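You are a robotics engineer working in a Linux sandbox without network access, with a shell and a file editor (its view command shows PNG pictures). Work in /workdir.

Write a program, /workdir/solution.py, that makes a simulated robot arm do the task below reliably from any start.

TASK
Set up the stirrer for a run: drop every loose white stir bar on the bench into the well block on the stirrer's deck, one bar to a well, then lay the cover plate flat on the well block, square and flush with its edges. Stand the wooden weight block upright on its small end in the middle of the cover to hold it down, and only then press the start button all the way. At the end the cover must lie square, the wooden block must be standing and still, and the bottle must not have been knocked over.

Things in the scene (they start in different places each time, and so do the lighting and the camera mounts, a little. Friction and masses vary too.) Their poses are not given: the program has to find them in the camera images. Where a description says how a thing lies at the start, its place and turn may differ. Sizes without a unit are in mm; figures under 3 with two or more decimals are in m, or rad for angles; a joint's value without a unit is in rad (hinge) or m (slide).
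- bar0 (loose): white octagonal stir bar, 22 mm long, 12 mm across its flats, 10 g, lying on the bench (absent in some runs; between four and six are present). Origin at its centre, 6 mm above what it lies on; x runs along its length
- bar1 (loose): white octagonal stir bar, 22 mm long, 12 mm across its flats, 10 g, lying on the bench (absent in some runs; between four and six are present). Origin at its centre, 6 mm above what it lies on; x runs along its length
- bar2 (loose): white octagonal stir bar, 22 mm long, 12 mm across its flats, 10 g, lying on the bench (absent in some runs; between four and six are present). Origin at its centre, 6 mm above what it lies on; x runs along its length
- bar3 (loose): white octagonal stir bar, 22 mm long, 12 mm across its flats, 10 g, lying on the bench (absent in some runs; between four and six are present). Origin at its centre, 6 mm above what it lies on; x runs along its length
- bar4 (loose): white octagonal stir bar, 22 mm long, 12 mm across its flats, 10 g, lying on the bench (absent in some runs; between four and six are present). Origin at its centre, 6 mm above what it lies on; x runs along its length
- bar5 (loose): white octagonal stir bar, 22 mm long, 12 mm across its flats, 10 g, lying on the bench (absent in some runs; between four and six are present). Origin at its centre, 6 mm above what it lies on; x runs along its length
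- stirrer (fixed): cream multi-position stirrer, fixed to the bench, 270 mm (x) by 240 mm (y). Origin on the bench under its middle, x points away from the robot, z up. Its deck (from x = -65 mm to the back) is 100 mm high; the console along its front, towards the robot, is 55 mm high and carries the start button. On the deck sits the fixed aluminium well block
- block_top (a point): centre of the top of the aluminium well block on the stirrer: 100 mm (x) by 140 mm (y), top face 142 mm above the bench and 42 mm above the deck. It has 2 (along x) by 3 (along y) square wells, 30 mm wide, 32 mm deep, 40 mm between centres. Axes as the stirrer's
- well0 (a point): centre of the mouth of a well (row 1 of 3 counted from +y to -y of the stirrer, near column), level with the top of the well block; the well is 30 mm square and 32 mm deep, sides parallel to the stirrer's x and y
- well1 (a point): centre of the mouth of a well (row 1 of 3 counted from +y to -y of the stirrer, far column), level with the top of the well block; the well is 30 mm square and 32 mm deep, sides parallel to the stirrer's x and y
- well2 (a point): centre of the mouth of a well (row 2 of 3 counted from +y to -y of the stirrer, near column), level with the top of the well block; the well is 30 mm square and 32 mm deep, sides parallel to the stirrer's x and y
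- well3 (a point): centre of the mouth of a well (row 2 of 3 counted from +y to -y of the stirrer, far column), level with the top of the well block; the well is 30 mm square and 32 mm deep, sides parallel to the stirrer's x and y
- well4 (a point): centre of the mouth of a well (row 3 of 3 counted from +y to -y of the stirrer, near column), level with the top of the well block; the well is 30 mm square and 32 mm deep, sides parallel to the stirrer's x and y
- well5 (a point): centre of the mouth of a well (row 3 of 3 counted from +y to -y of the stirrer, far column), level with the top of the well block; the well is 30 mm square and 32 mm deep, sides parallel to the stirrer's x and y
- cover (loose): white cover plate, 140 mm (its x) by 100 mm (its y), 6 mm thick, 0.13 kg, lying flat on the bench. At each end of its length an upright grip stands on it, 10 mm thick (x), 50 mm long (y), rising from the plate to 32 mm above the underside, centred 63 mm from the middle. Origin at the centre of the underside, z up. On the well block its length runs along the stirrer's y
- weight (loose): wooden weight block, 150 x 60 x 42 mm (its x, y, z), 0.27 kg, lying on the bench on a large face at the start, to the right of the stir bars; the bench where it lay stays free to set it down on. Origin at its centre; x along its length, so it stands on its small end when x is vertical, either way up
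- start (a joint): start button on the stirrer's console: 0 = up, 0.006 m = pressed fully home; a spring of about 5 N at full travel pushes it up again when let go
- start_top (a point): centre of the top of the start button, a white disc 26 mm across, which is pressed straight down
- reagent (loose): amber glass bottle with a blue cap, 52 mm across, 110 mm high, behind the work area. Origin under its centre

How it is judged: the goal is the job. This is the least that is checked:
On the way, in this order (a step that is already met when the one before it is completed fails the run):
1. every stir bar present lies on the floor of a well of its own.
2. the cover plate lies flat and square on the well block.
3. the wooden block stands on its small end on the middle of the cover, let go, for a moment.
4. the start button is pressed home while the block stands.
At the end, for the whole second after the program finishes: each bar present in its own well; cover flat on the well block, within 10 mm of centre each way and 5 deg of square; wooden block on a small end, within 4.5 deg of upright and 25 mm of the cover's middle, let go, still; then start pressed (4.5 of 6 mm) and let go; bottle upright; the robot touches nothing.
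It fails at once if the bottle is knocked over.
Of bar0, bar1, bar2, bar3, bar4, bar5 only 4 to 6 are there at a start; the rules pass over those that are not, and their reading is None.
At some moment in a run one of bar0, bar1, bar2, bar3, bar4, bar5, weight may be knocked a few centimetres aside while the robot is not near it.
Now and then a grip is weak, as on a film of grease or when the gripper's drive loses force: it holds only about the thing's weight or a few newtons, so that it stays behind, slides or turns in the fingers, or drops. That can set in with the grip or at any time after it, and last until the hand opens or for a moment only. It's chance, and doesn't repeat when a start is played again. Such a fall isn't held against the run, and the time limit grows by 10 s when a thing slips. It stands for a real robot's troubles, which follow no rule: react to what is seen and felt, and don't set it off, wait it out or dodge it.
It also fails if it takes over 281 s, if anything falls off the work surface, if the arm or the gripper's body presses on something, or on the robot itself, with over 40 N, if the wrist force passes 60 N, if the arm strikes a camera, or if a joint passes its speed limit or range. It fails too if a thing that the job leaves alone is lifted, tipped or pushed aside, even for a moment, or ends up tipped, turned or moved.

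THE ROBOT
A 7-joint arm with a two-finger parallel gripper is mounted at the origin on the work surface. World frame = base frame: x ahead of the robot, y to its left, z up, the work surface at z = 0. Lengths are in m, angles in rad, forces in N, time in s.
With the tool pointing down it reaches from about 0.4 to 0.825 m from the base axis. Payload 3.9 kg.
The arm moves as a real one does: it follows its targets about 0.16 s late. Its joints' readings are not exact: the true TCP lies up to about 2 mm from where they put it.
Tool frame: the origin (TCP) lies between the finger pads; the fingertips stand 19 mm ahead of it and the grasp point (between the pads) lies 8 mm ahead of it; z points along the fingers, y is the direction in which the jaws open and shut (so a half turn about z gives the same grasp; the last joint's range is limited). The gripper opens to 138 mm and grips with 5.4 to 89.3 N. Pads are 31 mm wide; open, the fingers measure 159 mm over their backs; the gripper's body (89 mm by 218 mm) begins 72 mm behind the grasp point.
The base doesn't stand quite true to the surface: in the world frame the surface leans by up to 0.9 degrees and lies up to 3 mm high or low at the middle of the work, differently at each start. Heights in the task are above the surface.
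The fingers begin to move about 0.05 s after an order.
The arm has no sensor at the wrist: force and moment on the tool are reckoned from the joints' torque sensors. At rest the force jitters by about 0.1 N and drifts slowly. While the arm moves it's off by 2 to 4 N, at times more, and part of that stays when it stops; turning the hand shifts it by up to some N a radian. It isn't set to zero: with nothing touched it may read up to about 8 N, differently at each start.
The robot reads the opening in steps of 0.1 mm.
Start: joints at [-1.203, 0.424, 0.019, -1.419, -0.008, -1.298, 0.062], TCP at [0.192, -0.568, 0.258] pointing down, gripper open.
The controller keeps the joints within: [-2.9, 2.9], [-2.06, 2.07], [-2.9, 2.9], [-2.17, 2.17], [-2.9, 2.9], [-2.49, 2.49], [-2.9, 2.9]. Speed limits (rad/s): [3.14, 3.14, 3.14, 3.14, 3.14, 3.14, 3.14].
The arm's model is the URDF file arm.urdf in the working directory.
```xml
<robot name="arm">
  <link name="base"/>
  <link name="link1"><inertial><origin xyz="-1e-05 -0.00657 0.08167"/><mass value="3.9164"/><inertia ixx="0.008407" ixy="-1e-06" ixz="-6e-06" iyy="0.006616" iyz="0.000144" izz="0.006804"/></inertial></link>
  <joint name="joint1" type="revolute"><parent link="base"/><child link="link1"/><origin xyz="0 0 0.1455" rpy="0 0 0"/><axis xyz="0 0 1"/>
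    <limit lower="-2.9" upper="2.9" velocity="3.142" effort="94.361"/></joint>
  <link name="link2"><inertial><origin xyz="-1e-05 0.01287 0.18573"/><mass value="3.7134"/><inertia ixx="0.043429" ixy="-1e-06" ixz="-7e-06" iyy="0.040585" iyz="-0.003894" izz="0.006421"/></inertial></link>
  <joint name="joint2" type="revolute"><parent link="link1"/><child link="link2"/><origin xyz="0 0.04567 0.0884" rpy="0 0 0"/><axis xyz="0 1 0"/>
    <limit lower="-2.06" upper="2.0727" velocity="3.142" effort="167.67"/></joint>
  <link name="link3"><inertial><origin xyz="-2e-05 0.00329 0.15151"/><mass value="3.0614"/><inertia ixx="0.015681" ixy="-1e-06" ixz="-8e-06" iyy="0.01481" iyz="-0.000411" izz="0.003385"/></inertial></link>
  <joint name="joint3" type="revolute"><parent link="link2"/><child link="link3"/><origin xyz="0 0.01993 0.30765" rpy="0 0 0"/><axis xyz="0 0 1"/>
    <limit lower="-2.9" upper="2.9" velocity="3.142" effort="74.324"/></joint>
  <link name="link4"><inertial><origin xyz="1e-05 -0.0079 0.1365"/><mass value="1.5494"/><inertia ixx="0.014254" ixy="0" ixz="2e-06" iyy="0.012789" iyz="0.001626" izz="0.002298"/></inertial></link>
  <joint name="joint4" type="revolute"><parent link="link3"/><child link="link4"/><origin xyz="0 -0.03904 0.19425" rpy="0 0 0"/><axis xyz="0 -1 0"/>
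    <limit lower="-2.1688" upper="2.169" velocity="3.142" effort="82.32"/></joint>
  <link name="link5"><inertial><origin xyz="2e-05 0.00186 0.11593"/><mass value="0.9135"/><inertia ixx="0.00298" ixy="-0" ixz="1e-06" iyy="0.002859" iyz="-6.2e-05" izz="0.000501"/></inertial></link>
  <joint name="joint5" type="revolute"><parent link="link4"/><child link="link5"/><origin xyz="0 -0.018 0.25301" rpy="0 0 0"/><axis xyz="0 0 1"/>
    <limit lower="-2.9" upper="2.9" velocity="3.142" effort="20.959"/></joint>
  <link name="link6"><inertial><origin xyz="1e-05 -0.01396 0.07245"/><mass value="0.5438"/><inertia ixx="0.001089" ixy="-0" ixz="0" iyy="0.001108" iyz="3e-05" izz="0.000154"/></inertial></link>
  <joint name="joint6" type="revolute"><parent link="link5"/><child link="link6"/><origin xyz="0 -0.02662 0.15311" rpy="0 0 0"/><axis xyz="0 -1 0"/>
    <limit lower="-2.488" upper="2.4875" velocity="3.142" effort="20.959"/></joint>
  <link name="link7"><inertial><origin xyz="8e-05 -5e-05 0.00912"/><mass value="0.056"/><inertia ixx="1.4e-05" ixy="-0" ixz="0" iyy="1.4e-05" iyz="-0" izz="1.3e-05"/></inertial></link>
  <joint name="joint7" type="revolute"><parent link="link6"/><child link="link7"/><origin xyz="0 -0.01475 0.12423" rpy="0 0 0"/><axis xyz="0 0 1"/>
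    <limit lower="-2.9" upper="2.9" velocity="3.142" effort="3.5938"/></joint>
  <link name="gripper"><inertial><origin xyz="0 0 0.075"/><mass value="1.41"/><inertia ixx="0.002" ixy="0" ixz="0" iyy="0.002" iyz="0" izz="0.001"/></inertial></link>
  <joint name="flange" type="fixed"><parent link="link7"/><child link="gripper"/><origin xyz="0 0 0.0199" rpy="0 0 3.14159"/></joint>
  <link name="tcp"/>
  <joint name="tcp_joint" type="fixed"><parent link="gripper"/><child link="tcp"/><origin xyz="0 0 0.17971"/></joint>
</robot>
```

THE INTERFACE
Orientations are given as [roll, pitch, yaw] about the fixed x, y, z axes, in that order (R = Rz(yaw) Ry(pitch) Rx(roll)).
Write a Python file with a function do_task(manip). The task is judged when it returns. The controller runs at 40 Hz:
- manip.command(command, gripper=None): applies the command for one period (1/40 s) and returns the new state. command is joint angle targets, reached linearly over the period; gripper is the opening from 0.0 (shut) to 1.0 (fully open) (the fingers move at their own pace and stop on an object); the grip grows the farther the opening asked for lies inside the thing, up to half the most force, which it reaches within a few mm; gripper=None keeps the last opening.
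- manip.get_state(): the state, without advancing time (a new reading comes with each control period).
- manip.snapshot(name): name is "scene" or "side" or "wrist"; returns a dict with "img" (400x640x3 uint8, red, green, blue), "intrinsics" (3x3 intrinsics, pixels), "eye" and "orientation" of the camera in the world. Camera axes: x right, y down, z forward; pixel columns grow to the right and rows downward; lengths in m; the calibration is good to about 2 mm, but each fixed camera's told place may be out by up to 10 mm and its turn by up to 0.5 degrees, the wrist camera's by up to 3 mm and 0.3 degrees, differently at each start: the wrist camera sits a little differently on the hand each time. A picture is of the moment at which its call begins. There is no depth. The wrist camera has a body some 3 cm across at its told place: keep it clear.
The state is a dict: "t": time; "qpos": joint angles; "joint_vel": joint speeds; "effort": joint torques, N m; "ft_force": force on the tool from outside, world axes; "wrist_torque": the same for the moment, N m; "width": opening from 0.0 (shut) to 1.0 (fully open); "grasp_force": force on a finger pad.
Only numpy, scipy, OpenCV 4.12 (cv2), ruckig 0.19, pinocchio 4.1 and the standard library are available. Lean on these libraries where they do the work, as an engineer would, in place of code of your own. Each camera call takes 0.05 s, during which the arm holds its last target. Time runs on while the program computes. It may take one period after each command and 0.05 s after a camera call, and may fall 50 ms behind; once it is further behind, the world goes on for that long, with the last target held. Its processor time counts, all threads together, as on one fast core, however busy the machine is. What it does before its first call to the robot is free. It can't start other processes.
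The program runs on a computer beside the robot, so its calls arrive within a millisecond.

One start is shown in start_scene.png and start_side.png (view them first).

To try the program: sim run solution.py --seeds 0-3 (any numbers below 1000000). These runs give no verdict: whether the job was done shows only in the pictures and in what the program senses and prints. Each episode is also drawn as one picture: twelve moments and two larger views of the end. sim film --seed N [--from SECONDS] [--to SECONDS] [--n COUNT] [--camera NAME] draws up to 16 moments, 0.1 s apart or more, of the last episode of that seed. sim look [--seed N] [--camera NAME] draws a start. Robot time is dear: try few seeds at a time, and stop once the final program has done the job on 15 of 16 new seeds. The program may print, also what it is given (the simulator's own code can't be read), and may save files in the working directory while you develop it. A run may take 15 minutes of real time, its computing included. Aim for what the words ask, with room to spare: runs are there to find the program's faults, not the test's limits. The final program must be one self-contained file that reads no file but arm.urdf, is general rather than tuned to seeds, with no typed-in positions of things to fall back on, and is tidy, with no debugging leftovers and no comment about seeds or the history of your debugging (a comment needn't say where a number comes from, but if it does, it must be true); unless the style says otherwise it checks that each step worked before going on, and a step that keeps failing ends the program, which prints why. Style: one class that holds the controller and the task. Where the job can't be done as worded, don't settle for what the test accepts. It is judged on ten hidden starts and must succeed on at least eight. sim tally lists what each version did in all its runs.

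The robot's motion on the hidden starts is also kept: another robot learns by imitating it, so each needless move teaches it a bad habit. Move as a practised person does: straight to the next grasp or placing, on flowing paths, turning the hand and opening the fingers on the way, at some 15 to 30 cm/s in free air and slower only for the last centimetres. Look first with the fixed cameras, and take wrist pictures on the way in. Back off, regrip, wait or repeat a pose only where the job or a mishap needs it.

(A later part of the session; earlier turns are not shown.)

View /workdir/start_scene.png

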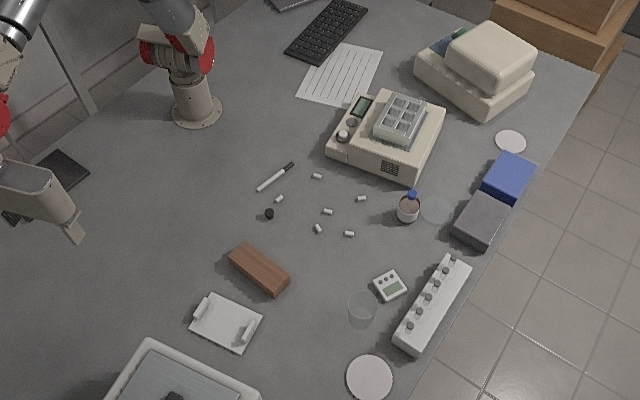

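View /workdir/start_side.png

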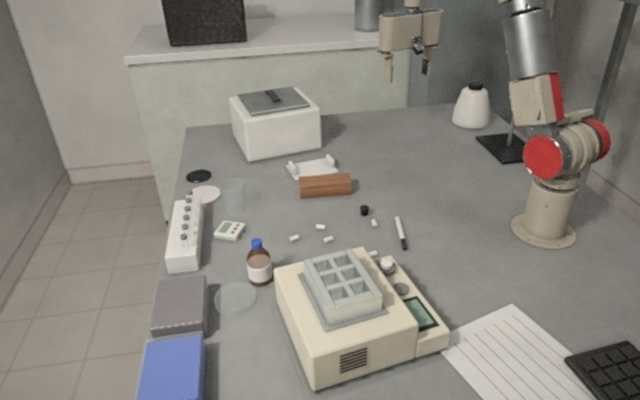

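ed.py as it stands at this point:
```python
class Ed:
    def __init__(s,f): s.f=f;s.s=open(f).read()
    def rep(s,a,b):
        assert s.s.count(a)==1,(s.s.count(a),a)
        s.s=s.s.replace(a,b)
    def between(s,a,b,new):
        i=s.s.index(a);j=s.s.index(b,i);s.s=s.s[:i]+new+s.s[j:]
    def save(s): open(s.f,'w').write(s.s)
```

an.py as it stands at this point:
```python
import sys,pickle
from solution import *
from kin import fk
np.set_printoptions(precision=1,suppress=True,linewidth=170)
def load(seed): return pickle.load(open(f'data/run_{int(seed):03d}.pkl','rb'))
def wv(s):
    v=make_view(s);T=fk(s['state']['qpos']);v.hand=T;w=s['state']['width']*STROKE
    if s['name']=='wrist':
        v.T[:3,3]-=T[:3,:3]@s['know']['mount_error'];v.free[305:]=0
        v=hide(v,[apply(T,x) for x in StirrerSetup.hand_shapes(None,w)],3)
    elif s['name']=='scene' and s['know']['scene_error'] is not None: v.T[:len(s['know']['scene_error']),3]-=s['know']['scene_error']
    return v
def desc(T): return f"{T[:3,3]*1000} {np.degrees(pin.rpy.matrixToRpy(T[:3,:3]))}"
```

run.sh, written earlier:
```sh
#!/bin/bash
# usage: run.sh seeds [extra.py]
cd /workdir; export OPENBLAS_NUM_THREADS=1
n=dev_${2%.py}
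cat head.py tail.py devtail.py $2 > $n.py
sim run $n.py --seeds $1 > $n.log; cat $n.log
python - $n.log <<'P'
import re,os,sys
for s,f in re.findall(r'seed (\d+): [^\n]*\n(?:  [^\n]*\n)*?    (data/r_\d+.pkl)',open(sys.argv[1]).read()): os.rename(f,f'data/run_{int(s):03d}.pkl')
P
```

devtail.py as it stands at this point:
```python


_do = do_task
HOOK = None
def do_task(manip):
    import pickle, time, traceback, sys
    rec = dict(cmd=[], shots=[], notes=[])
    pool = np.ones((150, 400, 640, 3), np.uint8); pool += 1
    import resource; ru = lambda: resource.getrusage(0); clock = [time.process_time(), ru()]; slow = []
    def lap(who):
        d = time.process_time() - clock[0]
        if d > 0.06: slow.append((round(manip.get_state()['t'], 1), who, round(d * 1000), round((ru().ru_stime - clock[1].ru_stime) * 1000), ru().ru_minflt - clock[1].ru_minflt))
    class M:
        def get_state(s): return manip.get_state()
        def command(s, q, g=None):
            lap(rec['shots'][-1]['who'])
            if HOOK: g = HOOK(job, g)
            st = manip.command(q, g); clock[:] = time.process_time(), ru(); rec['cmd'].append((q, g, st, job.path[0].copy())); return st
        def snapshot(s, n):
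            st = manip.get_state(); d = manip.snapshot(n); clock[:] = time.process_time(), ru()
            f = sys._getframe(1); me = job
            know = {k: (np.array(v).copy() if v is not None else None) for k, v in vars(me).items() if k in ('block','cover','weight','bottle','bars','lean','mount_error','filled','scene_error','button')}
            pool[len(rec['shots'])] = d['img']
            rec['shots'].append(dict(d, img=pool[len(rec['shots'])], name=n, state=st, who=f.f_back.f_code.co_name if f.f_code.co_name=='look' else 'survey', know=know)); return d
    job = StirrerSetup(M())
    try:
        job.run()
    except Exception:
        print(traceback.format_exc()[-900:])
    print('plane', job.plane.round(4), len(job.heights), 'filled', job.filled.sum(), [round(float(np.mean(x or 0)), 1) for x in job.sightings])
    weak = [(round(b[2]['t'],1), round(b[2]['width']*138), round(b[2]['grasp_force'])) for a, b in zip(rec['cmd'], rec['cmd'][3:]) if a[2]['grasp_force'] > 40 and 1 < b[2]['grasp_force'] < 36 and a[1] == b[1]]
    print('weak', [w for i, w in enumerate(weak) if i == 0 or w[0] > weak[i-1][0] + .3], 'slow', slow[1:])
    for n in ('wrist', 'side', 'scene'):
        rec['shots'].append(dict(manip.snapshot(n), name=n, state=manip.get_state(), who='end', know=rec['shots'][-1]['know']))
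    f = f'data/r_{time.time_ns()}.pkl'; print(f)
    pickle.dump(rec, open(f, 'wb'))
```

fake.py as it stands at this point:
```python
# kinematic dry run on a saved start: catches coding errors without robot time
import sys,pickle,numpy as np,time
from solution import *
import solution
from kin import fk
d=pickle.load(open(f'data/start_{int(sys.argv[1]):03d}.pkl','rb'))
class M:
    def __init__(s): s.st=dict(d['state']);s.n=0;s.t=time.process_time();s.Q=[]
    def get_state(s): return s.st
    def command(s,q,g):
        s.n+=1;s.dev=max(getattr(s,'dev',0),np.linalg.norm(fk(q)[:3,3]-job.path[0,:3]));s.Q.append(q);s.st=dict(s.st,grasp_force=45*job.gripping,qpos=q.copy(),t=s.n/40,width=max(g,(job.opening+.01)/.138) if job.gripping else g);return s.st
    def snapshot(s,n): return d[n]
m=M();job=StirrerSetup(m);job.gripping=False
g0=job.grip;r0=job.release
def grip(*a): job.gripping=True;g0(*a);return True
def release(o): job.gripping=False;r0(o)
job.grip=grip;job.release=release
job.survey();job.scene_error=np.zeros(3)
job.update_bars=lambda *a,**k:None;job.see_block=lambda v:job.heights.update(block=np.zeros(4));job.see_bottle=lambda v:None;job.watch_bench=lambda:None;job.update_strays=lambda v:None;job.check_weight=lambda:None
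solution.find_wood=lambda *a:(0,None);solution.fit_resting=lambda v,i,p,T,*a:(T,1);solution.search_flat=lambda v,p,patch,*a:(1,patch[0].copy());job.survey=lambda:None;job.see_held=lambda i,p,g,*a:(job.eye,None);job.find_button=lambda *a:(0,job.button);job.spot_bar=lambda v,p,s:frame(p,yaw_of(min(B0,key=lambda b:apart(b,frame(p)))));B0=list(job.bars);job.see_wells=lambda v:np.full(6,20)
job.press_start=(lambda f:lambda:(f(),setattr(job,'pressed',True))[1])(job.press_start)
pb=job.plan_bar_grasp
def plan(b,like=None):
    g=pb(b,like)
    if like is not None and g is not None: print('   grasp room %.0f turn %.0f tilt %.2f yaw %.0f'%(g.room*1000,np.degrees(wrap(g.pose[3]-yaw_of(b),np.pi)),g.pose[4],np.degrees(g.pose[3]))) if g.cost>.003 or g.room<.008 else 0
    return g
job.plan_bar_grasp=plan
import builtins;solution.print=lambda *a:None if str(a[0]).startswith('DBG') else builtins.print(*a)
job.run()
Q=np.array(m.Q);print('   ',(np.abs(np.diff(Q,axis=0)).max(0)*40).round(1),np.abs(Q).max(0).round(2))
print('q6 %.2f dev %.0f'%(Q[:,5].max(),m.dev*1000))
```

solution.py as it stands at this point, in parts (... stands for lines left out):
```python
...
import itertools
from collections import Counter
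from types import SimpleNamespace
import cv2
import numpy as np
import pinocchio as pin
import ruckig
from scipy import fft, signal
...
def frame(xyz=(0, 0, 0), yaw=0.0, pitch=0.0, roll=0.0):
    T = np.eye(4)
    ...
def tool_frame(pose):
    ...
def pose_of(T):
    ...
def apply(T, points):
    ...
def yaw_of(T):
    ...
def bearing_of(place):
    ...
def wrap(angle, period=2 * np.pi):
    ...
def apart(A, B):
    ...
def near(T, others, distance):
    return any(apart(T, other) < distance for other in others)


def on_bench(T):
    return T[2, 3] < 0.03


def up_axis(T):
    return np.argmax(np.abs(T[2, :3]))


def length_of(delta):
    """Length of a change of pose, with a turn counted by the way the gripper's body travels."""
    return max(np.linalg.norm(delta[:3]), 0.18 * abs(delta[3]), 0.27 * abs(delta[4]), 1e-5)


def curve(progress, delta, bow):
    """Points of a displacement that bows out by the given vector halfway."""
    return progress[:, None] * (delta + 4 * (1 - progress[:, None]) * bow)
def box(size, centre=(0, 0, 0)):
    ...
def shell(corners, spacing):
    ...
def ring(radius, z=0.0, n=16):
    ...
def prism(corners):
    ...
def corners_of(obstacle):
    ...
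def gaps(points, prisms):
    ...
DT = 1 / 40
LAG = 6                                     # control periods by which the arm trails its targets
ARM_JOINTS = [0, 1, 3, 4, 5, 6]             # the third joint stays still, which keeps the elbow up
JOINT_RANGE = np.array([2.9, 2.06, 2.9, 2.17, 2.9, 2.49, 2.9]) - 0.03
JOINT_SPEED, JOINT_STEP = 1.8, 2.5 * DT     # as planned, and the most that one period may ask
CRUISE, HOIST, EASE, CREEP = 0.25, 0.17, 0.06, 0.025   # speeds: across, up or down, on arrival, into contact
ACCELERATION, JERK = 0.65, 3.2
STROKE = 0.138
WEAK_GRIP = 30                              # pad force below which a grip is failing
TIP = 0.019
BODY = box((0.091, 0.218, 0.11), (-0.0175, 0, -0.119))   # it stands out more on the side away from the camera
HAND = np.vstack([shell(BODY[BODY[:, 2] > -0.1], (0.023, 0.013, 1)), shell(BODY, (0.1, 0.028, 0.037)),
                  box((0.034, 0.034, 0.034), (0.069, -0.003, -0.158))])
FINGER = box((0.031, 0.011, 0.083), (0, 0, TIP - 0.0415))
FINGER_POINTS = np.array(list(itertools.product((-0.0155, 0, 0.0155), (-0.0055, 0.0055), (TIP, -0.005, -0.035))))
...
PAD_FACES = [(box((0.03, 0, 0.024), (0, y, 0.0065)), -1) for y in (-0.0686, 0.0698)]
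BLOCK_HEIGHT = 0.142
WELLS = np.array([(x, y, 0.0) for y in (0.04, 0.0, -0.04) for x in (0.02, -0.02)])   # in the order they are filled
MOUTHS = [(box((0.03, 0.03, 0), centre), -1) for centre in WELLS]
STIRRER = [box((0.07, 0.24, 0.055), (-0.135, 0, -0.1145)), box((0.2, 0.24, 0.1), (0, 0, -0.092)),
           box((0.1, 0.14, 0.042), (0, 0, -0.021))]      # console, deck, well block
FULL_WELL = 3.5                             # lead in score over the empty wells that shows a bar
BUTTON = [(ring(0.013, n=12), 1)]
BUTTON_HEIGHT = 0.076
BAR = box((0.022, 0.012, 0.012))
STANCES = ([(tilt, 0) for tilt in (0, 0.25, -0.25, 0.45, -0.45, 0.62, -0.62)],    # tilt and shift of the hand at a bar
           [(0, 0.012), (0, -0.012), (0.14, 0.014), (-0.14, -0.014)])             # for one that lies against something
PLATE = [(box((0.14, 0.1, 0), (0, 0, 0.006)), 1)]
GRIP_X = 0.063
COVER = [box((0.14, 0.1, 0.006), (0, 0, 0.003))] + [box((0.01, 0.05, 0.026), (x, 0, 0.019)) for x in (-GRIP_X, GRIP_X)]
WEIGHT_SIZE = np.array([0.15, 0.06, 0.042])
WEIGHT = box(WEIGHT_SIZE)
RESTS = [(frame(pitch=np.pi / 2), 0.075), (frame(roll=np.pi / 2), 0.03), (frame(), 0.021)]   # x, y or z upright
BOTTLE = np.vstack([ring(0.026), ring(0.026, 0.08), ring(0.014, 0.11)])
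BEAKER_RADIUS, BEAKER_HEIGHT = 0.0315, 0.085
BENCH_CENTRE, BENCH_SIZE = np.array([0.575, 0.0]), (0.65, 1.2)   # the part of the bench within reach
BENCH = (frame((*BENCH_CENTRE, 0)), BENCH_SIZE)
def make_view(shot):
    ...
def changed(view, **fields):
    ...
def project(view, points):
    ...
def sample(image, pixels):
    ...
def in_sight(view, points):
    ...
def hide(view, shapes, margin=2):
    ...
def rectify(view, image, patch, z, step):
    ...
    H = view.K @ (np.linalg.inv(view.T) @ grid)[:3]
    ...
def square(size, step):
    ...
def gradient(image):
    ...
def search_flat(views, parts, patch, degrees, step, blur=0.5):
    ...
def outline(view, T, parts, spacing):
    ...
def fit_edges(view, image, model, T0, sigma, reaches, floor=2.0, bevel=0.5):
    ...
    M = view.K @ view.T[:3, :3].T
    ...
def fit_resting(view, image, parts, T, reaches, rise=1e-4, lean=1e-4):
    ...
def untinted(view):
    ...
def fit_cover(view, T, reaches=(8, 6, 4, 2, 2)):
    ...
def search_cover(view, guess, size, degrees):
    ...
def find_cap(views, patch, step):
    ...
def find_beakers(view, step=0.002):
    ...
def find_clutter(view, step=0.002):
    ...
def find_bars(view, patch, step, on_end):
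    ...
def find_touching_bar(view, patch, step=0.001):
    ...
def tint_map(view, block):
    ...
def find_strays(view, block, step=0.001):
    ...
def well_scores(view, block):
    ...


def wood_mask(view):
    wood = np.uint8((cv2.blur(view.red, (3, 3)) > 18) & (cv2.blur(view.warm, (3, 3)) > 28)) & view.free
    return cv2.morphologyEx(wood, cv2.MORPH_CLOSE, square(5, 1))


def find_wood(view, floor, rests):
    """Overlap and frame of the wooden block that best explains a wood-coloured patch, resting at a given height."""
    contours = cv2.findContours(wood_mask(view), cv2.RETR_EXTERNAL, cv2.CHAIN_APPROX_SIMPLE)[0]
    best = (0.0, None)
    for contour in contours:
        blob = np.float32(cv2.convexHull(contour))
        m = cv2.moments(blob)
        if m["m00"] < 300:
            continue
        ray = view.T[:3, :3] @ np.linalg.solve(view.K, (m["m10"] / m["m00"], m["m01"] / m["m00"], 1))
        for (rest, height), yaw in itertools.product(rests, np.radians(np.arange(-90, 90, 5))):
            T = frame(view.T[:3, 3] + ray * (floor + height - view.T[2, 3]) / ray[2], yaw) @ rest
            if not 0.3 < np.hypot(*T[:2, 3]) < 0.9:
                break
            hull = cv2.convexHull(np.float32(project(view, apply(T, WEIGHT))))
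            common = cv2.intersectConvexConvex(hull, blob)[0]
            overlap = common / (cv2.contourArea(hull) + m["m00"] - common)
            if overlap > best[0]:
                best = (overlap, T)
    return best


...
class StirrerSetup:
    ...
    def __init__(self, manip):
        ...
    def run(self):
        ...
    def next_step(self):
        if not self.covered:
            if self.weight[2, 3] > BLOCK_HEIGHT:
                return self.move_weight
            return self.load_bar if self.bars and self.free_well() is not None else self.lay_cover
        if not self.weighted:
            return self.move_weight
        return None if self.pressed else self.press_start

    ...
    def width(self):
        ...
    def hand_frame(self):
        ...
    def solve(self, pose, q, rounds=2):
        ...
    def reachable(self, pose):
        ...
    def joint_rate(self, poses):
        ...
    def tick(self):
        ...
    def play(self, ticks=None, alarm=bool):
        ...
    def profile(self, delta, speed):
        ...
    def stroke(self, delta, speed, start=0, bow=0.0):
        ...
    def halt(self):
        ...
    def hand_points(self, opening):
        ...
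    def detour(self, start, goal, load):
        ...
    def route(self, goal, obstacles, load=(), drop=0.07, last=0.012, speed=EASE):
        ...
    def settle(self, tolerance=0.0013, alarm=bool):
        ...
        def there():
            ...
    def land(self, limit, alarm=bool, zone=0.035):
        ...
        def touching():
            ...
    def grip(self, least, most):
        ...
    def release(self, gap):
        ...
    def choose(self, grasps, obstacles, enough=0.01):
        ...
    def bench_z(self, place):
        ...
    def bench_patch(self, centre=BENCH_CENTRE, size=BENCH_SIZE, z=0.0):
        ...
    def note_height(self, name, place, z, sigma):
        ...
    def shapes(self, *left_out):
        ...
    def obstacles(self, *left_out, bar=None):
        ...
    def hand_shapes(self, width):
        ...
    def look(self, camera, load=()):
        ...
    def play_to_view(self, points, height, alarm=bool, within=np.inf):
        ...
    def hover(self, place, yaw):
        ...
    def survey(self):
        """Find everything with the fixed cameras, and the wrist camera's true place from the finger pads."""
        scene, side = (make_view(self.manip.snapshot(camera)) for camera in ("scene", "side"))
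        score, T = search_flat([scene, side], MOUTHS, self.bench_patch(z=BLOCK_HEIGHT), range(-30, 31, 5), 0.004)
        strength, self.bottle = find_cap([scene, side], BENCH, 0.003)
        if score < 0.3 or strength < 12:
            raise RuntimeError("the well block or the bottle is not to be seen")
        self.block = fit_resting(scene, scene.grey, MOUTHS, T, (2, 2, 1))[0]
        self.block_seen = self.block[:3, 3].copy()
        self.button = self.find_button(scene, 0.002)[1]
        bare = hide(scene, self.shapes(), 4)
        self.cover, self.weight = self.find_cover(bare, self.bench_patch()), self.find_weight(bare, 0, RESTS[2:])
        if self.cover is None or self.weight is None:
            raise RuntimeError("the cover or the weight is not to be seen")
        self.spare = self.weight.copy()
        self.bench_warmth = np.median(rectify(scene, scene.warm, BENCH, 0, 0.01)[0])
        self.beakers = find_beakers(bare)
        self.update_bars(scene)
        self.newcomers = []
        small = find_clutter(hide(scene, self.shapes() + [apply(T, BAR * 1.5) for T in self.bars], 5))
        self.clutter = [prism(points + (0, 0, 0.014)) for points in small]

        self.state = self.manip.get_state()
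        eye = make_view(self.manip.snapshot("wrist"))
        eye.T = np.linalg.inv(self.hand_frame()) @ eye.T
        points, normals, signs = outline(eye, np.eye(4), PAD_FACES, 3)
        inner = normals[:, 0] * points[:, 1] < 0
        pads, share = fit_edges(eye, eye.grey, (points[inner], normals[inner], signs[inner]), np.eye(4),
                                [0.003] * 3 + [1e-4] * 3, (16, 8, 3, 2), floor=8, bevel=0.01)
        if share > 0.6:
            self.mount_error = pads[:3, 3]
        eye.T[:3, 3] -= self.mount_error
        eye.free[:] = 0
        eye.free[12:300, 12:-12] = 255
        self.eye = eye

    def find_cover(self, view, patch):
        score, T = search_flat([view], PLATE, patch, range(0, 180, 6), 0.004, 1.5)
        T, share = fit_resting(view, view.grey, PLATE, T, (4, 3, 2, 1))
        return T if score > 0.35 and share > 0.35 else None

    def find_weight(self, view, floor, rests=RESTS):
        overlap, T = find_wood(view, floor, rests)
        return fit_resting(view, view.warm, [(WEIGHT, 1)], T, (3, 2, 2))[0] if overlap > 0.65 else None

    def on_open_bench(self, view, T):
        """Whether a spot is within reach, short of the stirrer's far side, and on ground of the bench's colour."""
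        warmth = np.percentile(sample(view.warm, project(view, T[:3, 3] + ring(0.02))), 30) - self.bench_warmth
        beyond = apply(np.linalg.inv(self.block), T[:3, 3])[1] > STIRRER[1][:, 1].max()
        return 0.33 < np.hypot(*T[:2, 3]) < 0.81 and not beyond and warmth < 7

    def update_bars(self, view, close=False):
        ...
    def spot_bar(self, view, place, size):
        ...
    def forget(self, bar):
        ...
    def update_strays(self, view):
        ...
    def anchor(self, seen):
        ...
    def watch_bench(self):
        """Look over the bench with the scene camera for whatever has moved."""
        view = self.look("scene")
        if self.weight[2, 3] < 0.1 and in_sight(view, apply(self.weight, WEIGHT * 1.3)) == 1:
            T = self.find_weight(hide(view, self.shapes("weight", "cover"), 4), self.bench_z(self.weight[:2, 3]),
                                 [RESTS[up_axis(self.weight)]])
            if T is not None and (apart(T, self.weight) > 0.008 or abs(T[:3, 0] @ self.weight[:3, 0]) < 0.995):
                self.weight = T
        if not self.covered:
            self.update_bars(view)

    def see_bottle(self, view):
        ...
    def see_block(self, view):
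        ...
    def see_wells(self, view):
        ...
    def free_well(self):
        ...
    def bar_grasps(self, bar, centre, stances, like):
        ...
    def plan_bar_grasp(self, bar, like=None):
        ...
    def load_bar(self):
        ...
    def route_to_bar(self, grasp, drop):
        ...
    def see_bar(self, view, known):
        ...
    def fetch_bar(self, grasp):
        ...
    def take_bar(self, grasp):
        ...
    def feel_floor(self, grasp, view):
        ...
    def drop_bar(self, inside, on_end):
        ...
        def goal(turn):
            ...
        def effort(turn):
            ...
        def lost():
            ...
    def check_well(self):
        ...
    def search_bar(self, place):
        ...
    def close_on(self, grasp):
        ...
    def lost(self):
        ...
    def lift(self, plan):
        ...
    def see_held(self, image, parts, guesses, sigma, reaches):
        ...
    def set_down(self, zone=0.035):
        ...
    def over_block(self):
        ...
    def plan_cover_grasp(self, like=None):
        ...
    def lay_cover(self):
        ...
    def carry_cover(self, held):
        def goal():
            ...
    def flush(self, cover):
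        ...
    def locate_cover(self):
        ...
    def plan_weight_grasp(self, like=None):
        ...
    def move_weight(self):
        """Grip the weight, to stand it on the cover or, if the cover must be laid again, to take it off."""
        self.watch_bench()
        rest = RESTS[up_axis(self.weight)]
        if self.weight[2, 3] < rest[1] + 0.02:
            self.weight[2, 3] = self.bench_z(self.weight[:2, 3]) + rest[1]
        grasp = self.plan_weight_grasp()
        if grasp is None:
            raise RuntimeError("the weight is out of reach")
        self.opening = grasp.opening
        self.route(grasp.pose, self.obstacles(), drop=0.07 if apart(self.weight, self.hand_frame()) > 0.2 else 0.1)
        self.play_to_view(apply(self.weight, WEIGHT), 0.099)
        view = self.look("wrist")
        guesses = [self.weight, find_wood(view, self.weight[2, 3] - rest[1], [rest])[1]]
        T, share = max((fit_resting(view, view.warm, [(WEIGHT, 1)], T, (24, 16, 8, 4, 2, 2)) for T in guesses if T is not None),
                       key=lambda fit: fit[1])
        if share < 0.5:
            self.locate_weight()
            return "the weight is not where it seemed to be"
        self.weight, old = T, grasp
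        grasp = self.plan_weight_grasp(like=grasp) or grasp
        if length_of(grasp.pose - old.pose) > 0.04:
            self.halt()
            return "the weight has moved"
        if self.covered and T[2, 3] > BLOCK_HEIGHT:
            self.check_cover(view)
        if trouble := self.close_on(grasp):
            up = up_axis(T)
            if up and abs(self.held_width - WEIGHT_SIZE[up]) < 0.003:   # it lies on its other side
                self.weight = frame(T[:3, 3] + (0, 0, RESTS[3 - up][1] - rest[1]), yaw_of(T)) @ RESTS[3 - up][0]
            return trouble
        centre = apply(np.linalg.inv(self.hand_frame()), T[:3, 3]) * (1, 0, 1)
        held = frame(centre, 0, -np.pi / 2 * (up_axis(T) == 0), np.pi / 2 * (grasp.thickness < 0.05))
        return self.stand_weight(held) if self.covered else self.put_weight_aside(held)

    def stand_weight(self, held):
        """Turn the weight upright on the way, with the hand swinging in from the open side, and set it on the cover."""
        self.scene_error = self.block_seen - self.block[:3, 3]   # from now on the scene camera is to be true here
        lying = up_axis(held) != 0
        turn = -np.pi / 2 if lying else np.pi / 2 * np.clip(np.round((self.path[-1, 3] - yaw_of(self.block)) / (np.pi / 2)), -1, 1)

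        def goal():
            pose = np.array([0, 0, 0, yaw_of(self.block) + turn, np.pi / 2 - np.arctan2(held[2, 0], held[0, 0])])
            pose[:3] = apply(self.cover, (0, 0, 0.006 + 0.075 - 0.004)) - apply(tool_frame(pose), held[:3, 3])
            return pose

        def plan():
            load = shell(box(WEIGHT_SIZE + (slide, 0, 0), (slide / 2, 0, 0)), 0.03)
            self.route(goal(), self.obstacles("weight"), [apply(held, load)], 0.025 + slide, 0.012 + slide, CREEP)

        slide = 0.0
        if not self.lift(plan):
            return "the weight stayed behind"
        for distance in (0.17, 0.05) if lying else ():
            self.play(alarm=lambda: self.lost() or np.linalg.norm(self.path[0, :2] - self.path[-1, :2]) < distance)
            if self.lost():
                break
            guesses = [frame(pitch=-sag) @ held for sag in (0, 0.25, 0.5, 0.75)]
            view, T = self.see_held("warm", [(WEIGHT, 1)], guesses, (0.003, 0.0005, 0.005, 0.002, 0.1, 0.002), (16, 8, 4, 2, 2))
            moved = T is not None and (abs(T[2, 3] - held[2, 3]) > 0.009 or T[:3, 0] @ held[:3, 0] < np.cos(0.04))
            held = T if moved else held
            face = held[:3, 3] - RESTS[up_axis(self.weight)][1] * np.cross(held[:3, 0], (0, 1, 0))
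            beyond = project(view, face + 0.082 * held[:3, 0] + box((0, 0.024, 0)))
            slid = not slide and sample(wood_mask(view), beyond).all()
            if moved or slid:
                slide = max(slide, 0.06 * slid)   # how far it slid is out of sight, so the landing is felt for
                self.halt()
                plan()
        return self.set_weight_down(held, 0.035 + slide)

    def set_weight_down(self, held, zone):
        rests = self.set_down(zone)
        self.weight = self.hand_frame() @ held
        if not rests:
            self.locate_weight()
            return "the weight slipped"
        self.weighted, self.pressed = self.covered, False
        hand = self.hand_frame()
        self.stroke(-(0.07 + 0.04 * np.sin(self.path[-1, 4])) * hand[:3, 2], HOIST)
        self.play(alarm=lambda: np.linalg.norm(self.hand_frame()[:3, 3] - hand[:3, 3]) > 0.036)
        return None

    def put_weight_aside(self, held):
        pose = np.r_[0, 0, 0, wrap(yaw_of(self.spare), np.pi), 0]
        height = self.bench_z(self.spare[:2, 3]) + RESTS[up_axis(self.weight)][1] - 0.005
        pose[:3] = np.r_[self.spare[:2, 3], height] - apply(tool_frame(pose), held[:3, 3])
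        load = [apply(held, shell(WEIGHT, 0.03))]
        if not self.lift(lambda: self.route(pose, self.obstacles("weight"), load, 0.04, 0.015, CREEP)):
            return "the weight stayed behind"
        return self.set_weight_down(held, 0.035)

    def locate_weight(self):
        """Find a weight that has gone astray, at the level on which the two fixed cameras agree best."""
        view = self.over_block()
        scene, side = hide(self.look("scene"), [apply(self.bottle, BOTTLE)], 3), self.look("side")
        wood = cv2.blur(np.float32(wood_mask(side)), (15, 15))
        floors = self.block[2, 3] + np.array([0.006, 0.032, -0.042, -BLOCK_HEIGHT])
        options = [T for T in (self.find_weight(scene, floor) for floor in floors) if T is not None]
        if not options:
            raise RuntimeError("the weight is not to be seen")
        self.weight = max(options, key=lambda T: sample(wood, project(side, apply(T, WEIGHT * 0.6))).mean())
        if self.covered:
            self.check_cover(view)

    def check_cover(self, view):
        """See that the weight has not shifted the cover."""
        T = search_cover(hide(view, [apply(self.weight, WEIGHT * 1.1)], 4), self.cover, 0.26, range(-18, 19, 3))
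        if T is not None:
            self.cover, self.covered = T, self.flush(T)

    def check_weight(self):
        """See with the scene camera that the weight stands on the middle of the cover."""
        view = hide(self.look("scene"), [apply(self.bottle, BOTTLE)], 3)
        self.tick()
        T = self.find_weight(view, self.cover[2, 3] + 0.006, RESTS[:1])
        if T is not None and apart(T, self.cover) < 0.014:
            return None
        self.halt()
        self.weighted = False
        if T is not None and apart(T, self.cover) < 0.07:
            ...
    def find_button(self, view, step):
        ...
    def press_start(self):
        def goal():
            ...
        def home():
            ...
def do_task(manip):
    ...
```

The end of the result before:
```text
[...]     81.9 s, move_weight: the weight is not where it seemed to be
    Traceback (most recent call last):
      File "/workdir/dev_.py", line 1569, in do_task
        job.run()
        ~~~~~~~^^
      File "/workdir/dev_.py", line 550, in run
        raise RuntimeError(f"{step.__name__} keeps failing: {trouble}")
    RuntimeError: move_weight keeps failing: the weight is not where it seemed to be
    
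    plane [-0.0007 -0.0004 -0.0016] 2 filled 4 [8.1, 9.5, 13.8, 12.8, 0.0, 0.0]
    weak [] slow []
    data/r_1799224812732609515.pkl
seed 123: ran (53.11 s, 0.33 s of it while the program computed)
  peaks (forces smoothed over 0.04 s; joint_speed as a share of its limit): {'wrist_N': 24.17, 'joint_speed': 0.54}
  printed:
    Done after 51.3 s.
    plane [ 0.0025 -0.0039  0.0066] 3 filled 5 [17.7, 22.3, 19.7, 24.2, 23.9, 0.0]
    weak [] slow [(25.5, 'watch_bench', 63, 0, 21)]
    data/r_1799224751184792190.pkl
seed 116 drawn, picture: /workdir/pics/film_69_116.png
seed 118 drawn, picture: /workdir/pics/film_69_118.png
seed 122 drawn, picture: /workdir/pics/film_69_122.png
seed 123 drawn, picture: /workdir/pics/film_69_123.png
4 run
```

```bash
cd /workdir && ls -la data/r_* data/run_122.pkl; sim film --seed 122 --from 44 --to 57 --n 16 --camera wrist
```

View /workdir/pics/film_69_122.png

```text
-rw-r--r-- 1 agent agent 67108864 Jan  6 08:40 data/run_122.pkl
picture: /workdir/pics/part_6_122.png
ls: cannot access 'data/r_*': No such file or directory
```

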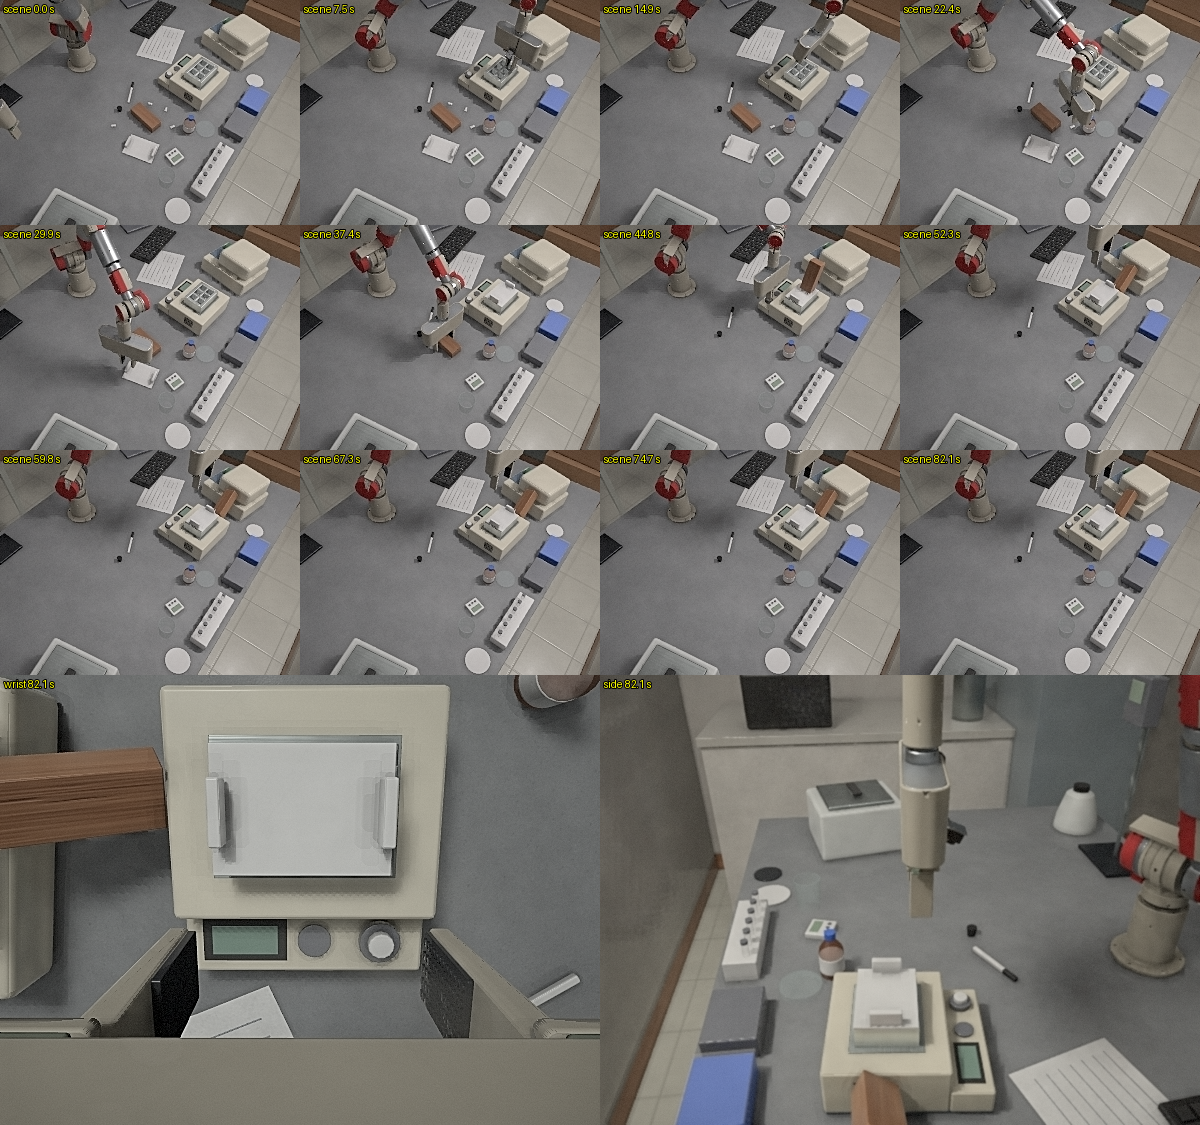

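```bash
cd /workdir && sim film --seed 122 --from 43.4 --to 45.7 --n 16 --camera scene
```

View /workdir/pics/part_7_122.png

```text
picture: /workdir/pics/part_7_122.png
```

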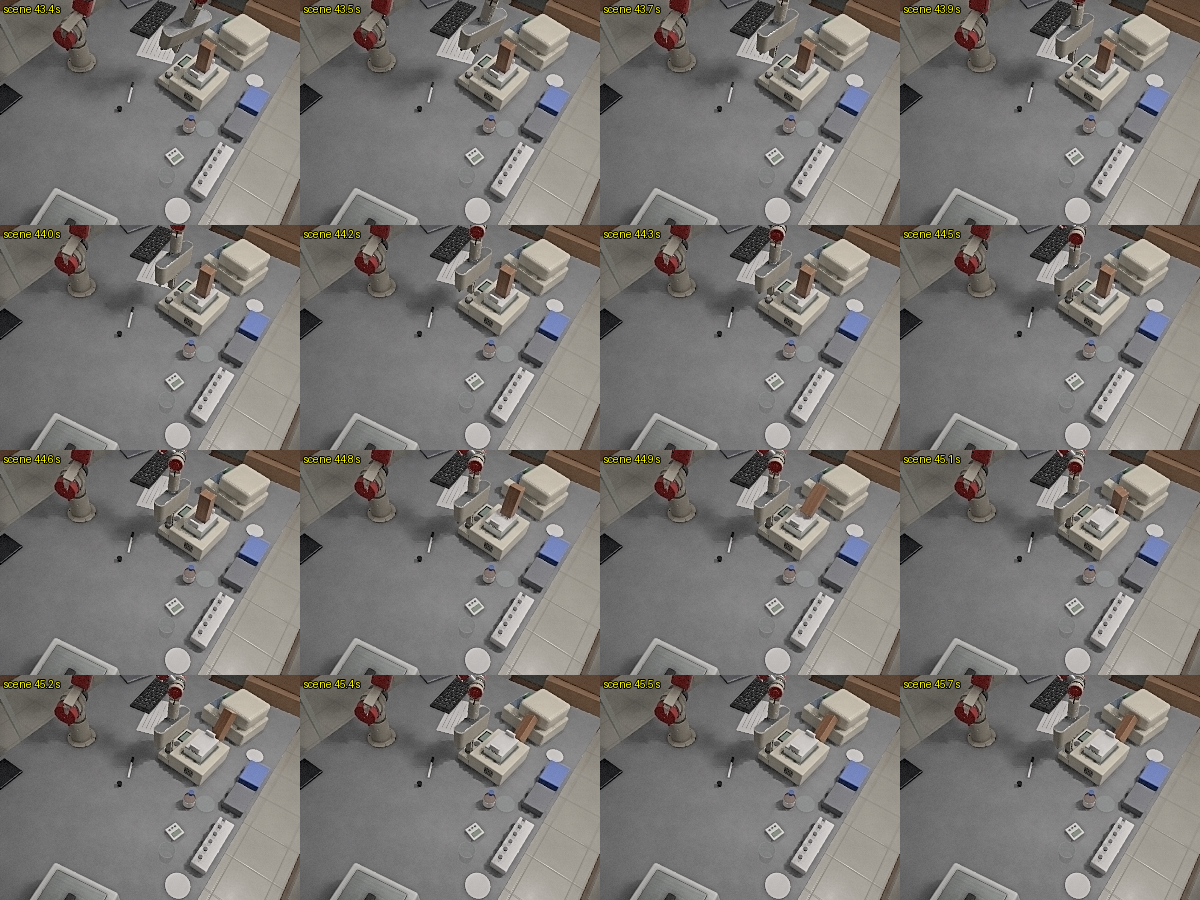

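```bash
cd /workdir && python - <<'E'
from ed import Ed
e=Ed('head.py')
e.s=e.s[:e.s.index("def find_wood(")]+'''def wood_blobs(view):
    """The wood-coloured patches of a picture, each with its outline, its area and the ray through its middle."""
    for contour in cv2.findContours(wood_mask(view), cv2.RETR_EXTERNAL, cv2.CHAIN_APPROX_SIMPLE)[0]:
        hull = np.float32(cv2.convexHull(contour))
        m = cv2.moments(hull)
        if m["m00"] > 300:
            ray = view.T[:3, :3] @ np.linalg.solve(view.K, (m["m10"] / m["m00"], m["m01"] / m["m00"], 1))
            yield SimpleNamespace(hull=hull, area=m["m00"], ray=ray)


def overlap(view, T, blob):
    """Intersection over union of a patch and the weight's silhouette."""
    hull = cv2.convexHull(np.float32(project(view, apply(T, WEIGHT))))
    common = cv2.intersectConvexConvex(hull, blob.hull)[0]
    return common / (cv2.contourArea(hull) + blob.area - common)


def find_weight(view, floor, rests=RESTS, reaches=(3, 2, 2)):
    """The weight resting at a given height, in the way that best explains a wood-coloured patch; None if none does."""
    best, found = 0.65, None
    for blob, (rest, height) in itertools.product(wood_blobs(view), rests):
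        centre = view.T[:3, 3] + blob.ray * (floor + height - view.T[2, 3]) / blob.ray[2]
        for yaw in np.radians(range(-90, 90, 5)) if 0.3 < np.hypot(*centre[:2]) < 0.9 else ():
            T = frame(centre, yaw) @ rest
            if (share := overlap(view, T, blob)) > best:
                best, found = share, T
    return None if found is None else fit_resting(view, view.warm, [(WEIGHT, 1)], found, reaches)[0]


def find_fallen_weight(view, others):
    """The weight, however it lies or leans, from a close picture of all of it and others that settle the doubts."""
    blob = max(wood_blobs(view), key=lambda blob: blob.area, default=None)
    if blob is None:
        return None
    others = [(other, list(wood_blobs(other))) for other in others]

    def score(T):
        return 3 * overlap(view, T, blob) + sum(max((overlap(v, T, b) for b in blobs), default=0) for v, blobs in others)

    guesses = []
    for turn in itertools.product(*(np.radians(r) for r in (range(0, 180, 12), range(-75, 91, 15), range(0, 180, 30)))):
        T = frame(view.T[:3, 3] + 0.35 * blob.ray, *turn)
        area = cv2.contourArea(cv2.convexHull(np.float32(project(view, apply(T, WEIGHT)))))
        T[:3, 3] = view.T[:3, 3] + 0.35 * np.sqrt(area / blob.area) * blob.ray
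        guesses.append(T)
    fits = [fit_edges(view, view.warm, outline(view, T, [(WEIGHT, 1)], 6), T, [0.02] * 3 + [0.15] * 3, (16, 8, 4, 2, 2))[0]
            for T in sorted(guesses, key=score)[-8:]]
    T = max(fits, key=score)
    return T if overlap(view, T, blob) > 0.75 else None
'''
e.rep("def up_axis(T):\n    return np.argmax(np.abs(T[2, :3]))\n","def up_axis(T):\n    return np.argmax(np.abs(T[2, :3]))\n\n\ndef leans(T):\n    return np.abs(T[2, :3]).max() < np.cos(0.15)\n")
e.save()
e=Ed('tail.py')
e.between("    def find_weight(self","    def on_open_bench","")
e.s=e.s.replace("self.find_weight(","find_weight(")
e.rep("find_wood(view, self.weight[2, 3] - rest[1], [rest])[1]]","find_weight(view, self.weight[2, 3] - rest[1], [rest])]")
e.rep('''        if not self.covered:
            if self.weight[2, 3] > BLOCK_HEIGHT:''','''        if leans(self.weight):
            return self.rescue_weight
        if not self.covered:
            if self.weight[2, 3] > BLOCK_HEIGHT:''')
e.between("        if trouble := self.close_on(grasp):\n            up = up_axis(T)","        centre = apply(np.linalg.inv(self.hand_frame()), T","        if trouble := self.close_on(grasp):\n            self.locate_weight()\n            return trouble\n")
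e.between("    def put_weight_aside","        load = [apply(held, shell(WEIGHT, 0.03))]",'''    def rescue_weight(self):
        """Take a weight that leans on something by its upper half, and put it down squarely."""
        T = self.weight
        jaws = 1 + np.argmin(np.abs(T[2, 1:3]))
        bearing = bearing_of(T[:2, 3])
        top = apply(T, WEIGHT)[:, 2].max()
        grasps = []
        for along, rise, gap, turn in itertools.product((0, 0.02, 0.04, 0.055), (0.007, 0.017), (0.034, 0.02), (1, -1)):
            yaw = bearing + wrap(bearing_of(T[:2, jaws]) + turn * np.pi / 2 - bearing)
            pose = np.r_[T[:3, 3] + along * np.sign(T[2, 0]) * T[:3, 0] + (0, 0, rise), yaw, 0]
            cost = 0.05 * along + 0.3 * rise - 0.2 * gap + 0.001 * abs(yaw - bearing)
            if top - pose[2] < 0.055:
                grasps.append(SimpleNamespace(pose=pose, opening=WEIGHT_SIZE[jaws] + gap, thickness=WEIGHT_SIZE[jaws], cost=cost))
        grasp = self.choose(grasps, self.obstacles("weight"), 0.008)
        if grasp is None:
            raise RuntimeError("the weight is out of reach")
        self.opening = grasp.opening
        self.route(grasp.pose, self.obstacles(), last=0.04, speed=0.04)
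        if trouble := self.close_on(grasp):
            self.locate_weight()
            return trouble
        held = np.linalg.inv(self.hand_frame()) @ T
        pitch = wrap(-np.arctan2(held[2, 0], held[0, 0]), np.pi)
        return self.put_weight_aside(frame(held[:3, 3] * (1, 0, 1), 0, pitch, np.pi / 2 * (jaws == 2)))

    def put_weight_aside(self, held):
        """Set the held weight down where it lay at first, lying or standing, whichever takes less tilt."""
        pose = np.r_[self.spare[:2, 3], 0, wrap(yaw_of(self.spare), np.pi), -wrap(np.arctan2(held[2, 0], held[0, 0]), np.pi / 2)]
        corners = apply(tool_frame(pose) @ held, WEIGHT)
        pose[:3] += np.r_[pose[:2] - corners[:, :2].mean(0), self.bench_z(pose) - 0.005 - corners[:, 2].min()]
''')
e.rep("        return self.set_weight_down(held, 0.035)\n","        return self.set_weight_down(held, 0.035, False)\n")
e.rep("return self.set_weight_down(held, 0.035 + slide)","return self.set_weight_down(held, 0.035 + slide, True)")
e.rep("def set_weight_down(self, held, zone):","def set_weight_down(self, held, zone, on_cover):")
e.rep("self.weighted, self.pressed = self.covered, False","self.weighted, self.pressed = on_cover, False")
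e.rep("0.04 * np.sin(self.path[-1, 4])","0.04 * abs(np.sin(self.path[-1, 4]))")
e.between("    def locate_weight","    def check_cover",'''    def locate_weight(self):
        """Find a weight that has gone astray: roughly with the fixed cameras, then closely from above it."""
        first = self.over_block()
        bottle = [apply(self.bottle, BOTTLE)]
        scene, side = hide(self.look("scene"), bottle, 3), hide(self.look("side"), bottle, 3)
        wood = cv2.blur(np.float32(wood_mask(side)), (15, 15))
        floors = self.block[2, 3] + np.array([-0.042, 0.006, 0.032, -BLOCK_HEIGHT])
        options = [T for view in (scene, first) for floor in floors if (T := find_weight(view, floor)) is not None]
        if not options:
            raise RuntimeError("the weight is not to be seen")
        self.weight = max(options, key=lambda T: sample(wood, project(side, apply(T, WEIGHT * 0.6))).mean())
        self.hover(self.weight[:3, 3] + (0.01, 0, 0.06), bearing_of(self.weight[:2, 3]))
        T = find_fallen_weight(hide(self.look("wrist"), bottle, 3), [hide(first, bottle, 3), scene, side])
        if T is not None and leans(T):
            self.weight = T
        elif T is not None:
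            rest, height = RESTS[up_axis(T)]
            floor = floors[np.argmin(np.abs(T[2, 3] - height - floors))]
            heading = bearing_of(T[:2, 1]) - np.pi / 2 if up_axis(T) == 0 else yaw_of(T)
            self.weight = frame((*T[:2, 3], floor + height), heading) @ rest
        if self.covered:
            self.check_cover(first)

''')
e.save()
e=Ed('devtail.py');e.rep("    pickle.dump(rec, open(f, 'wb'))","    rec['shots'] = rec['shots'][:3] + rec['shots'][3:][-66:]\n    pickle.dump(rec, open(f, 'wb'))");e.save()
e=Ed('fake.py');e.rep("solution.find_wood=lambda *a:(0,None)","solution.find_weight=lambda *a:None");e.save()
E
export OPENBLAS_NUM_THREADS=1; cat head.py tail.py > solution.py; python fake.py 5; python - <<'E'
from an import *
import time
# general estimator on recorded pictures of a weight of known rest
for sd,i,o in((121,33,(26,27,28)),(120,37,(36,)),(120,32,(31,)),(116,None,()),(118,None,()),(123,None,())):
    S=load(sd)['shots']
    if i is None: i=[k for k,s in enumerate(S) if s['who']=='move_weight'][0];o=(i-1,)
    b=[apply(S[i]['know']['bottle'],BOTTLE)];t=time.time()
    T=find_fallen_weight(hide(wv(S[i]),b,3),[hide(wv(S[k]),b,3) for k in o]);print(sd,None if T is None else desc(T),'| known',desc(S[i]['know']['weight']),'%.2f'%(time.time()-t))
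E
(cat inj.txt; cat <<'E'
HOOK = Inject([('stand_weight', lambda j, p: p[1] > -0.085, 14, 0.006)])
E
) > if.py
./run.sh 122 > a.log & ./run.sh 121 ie.py > b.log & ./run.sh 124 if.py > c.log; wait; cat a.log b.log c.log
```

```text
   grasp room 10 turn 0 tilt -0.62 yaw 68
   grasp room 10 turn 0 tilt -0.62 yaw 68
Done after 53.2 s.
    [1.2 0.9 0.  1.5 1.6 2.  2.5] [1.2  0.85 0.03 1.98 1.5  1.83 2.25]
q6 -0.66 dev 1
121 [522.3 -48.   24.4] [ 4. -2. 40.] | known [524.3 -51.4  29.5] [90.  -0.  40.5] 0.50
120 [ 520.2 -350.3   59.7] [ 63.5 -73.   83.8] | known [ 529.6 -332.3   74.4] [ 142.6   90.  -162.9] 0.39
120 [624.7 238.2 198. ] [134.2  77.9  45.5] | known [611.1 220.4 215.5] [-74.9  89.7  17.9] 0.35
116 [ 675.9 -100.5   18.1] [-4.4  1.5 25.2] | known [676.9 -92.4  22.8] [ 0.  -0.  27.2] 0.46
118 [ 624.3 -320.7   23.2] [22.7 -1.9 -2.4] | known [ 626.2 -321.    18.2] [ 0.  -0.  -2.5] 0.44
123 [612.7 -94.4  19.9] [-5.5  1.   2.3] | known [613.4 -92.3  22.7] [-0.  -0.   3.5] 0.38
seed 122: stopped at 92.83 s: the arm or the gripper's body pressed on something with over 40 N (gripper body/arm wrist3 on cycler_c1) (92.83 s, 2.45 s of it while the program computed)
  peaks (forces smoothed over 0.04 s; joint_speed as a share of its limit): {'wrist_N': 40.35, 'joint_speed': 0.46}
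  printed:
    49.0 s, press_start: the weight does not stand on the middle of the cover
    56.5 s, rescue_weight: the fingers did not close on it squarely
    64.1 s, rescue_weight: the fingers did not close on it squarely
    69.3 s, move_weight: the hand met something on the way down
    74.6 s, move_weight: the hand met something on the way down
    79.9 s, move_weight: the hand met something on the way down
    85.2 s, move_weight: the hand met something on the way down
    90.7 s, move_weight: the hand met something on the way down
seed 122 drawn, picture: /workdir/pics/film_71_122.png
1 run
seed 121: ran (68.3 s, 0.3 s of it while the program computed)
  peaks (forces smoothed over 0.04 s; joint_speed as a share of its limit): {'wrist_N': 18.72, 'joint_speed': 0.43}
  printed:
    INJECT stand_weight 43.0
    48.8 s, move_weight: the weight slipped
    Done after 66.8 s.
    plane [-0.0003  0.0005  0.002 ] 2 filled 4 [11.4, 9.7, 15.1, 11.8, 0.0, 0.0]
    weak [] slow [(13.5, 'watch_bench', 72, 0, 26), (47.1, 'locate_weight', 99, 0, 3), (49.0, 'locate_weight', 383, 0, 37)]
    data/r_1799225067930274107.pkl
seed 121 drawn, picture: /workdir/pics/film_72_121.png
1 run
seed 124: stopped at 27.87 s: the force at the wrist passed 60 N (27.87 s, 0.06 s of it while the program computed)
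  peaks (forces smoothed over 0.04 s; joint_speed as a share of its limit): {'wrist_N': 61.55, 'joint_speed': 0.31}
  printed:
    20.1 s, load_bar: the bar slipped
seed 124 drawn, picture: /workdir/pics/film_70_124.png
1 run
```

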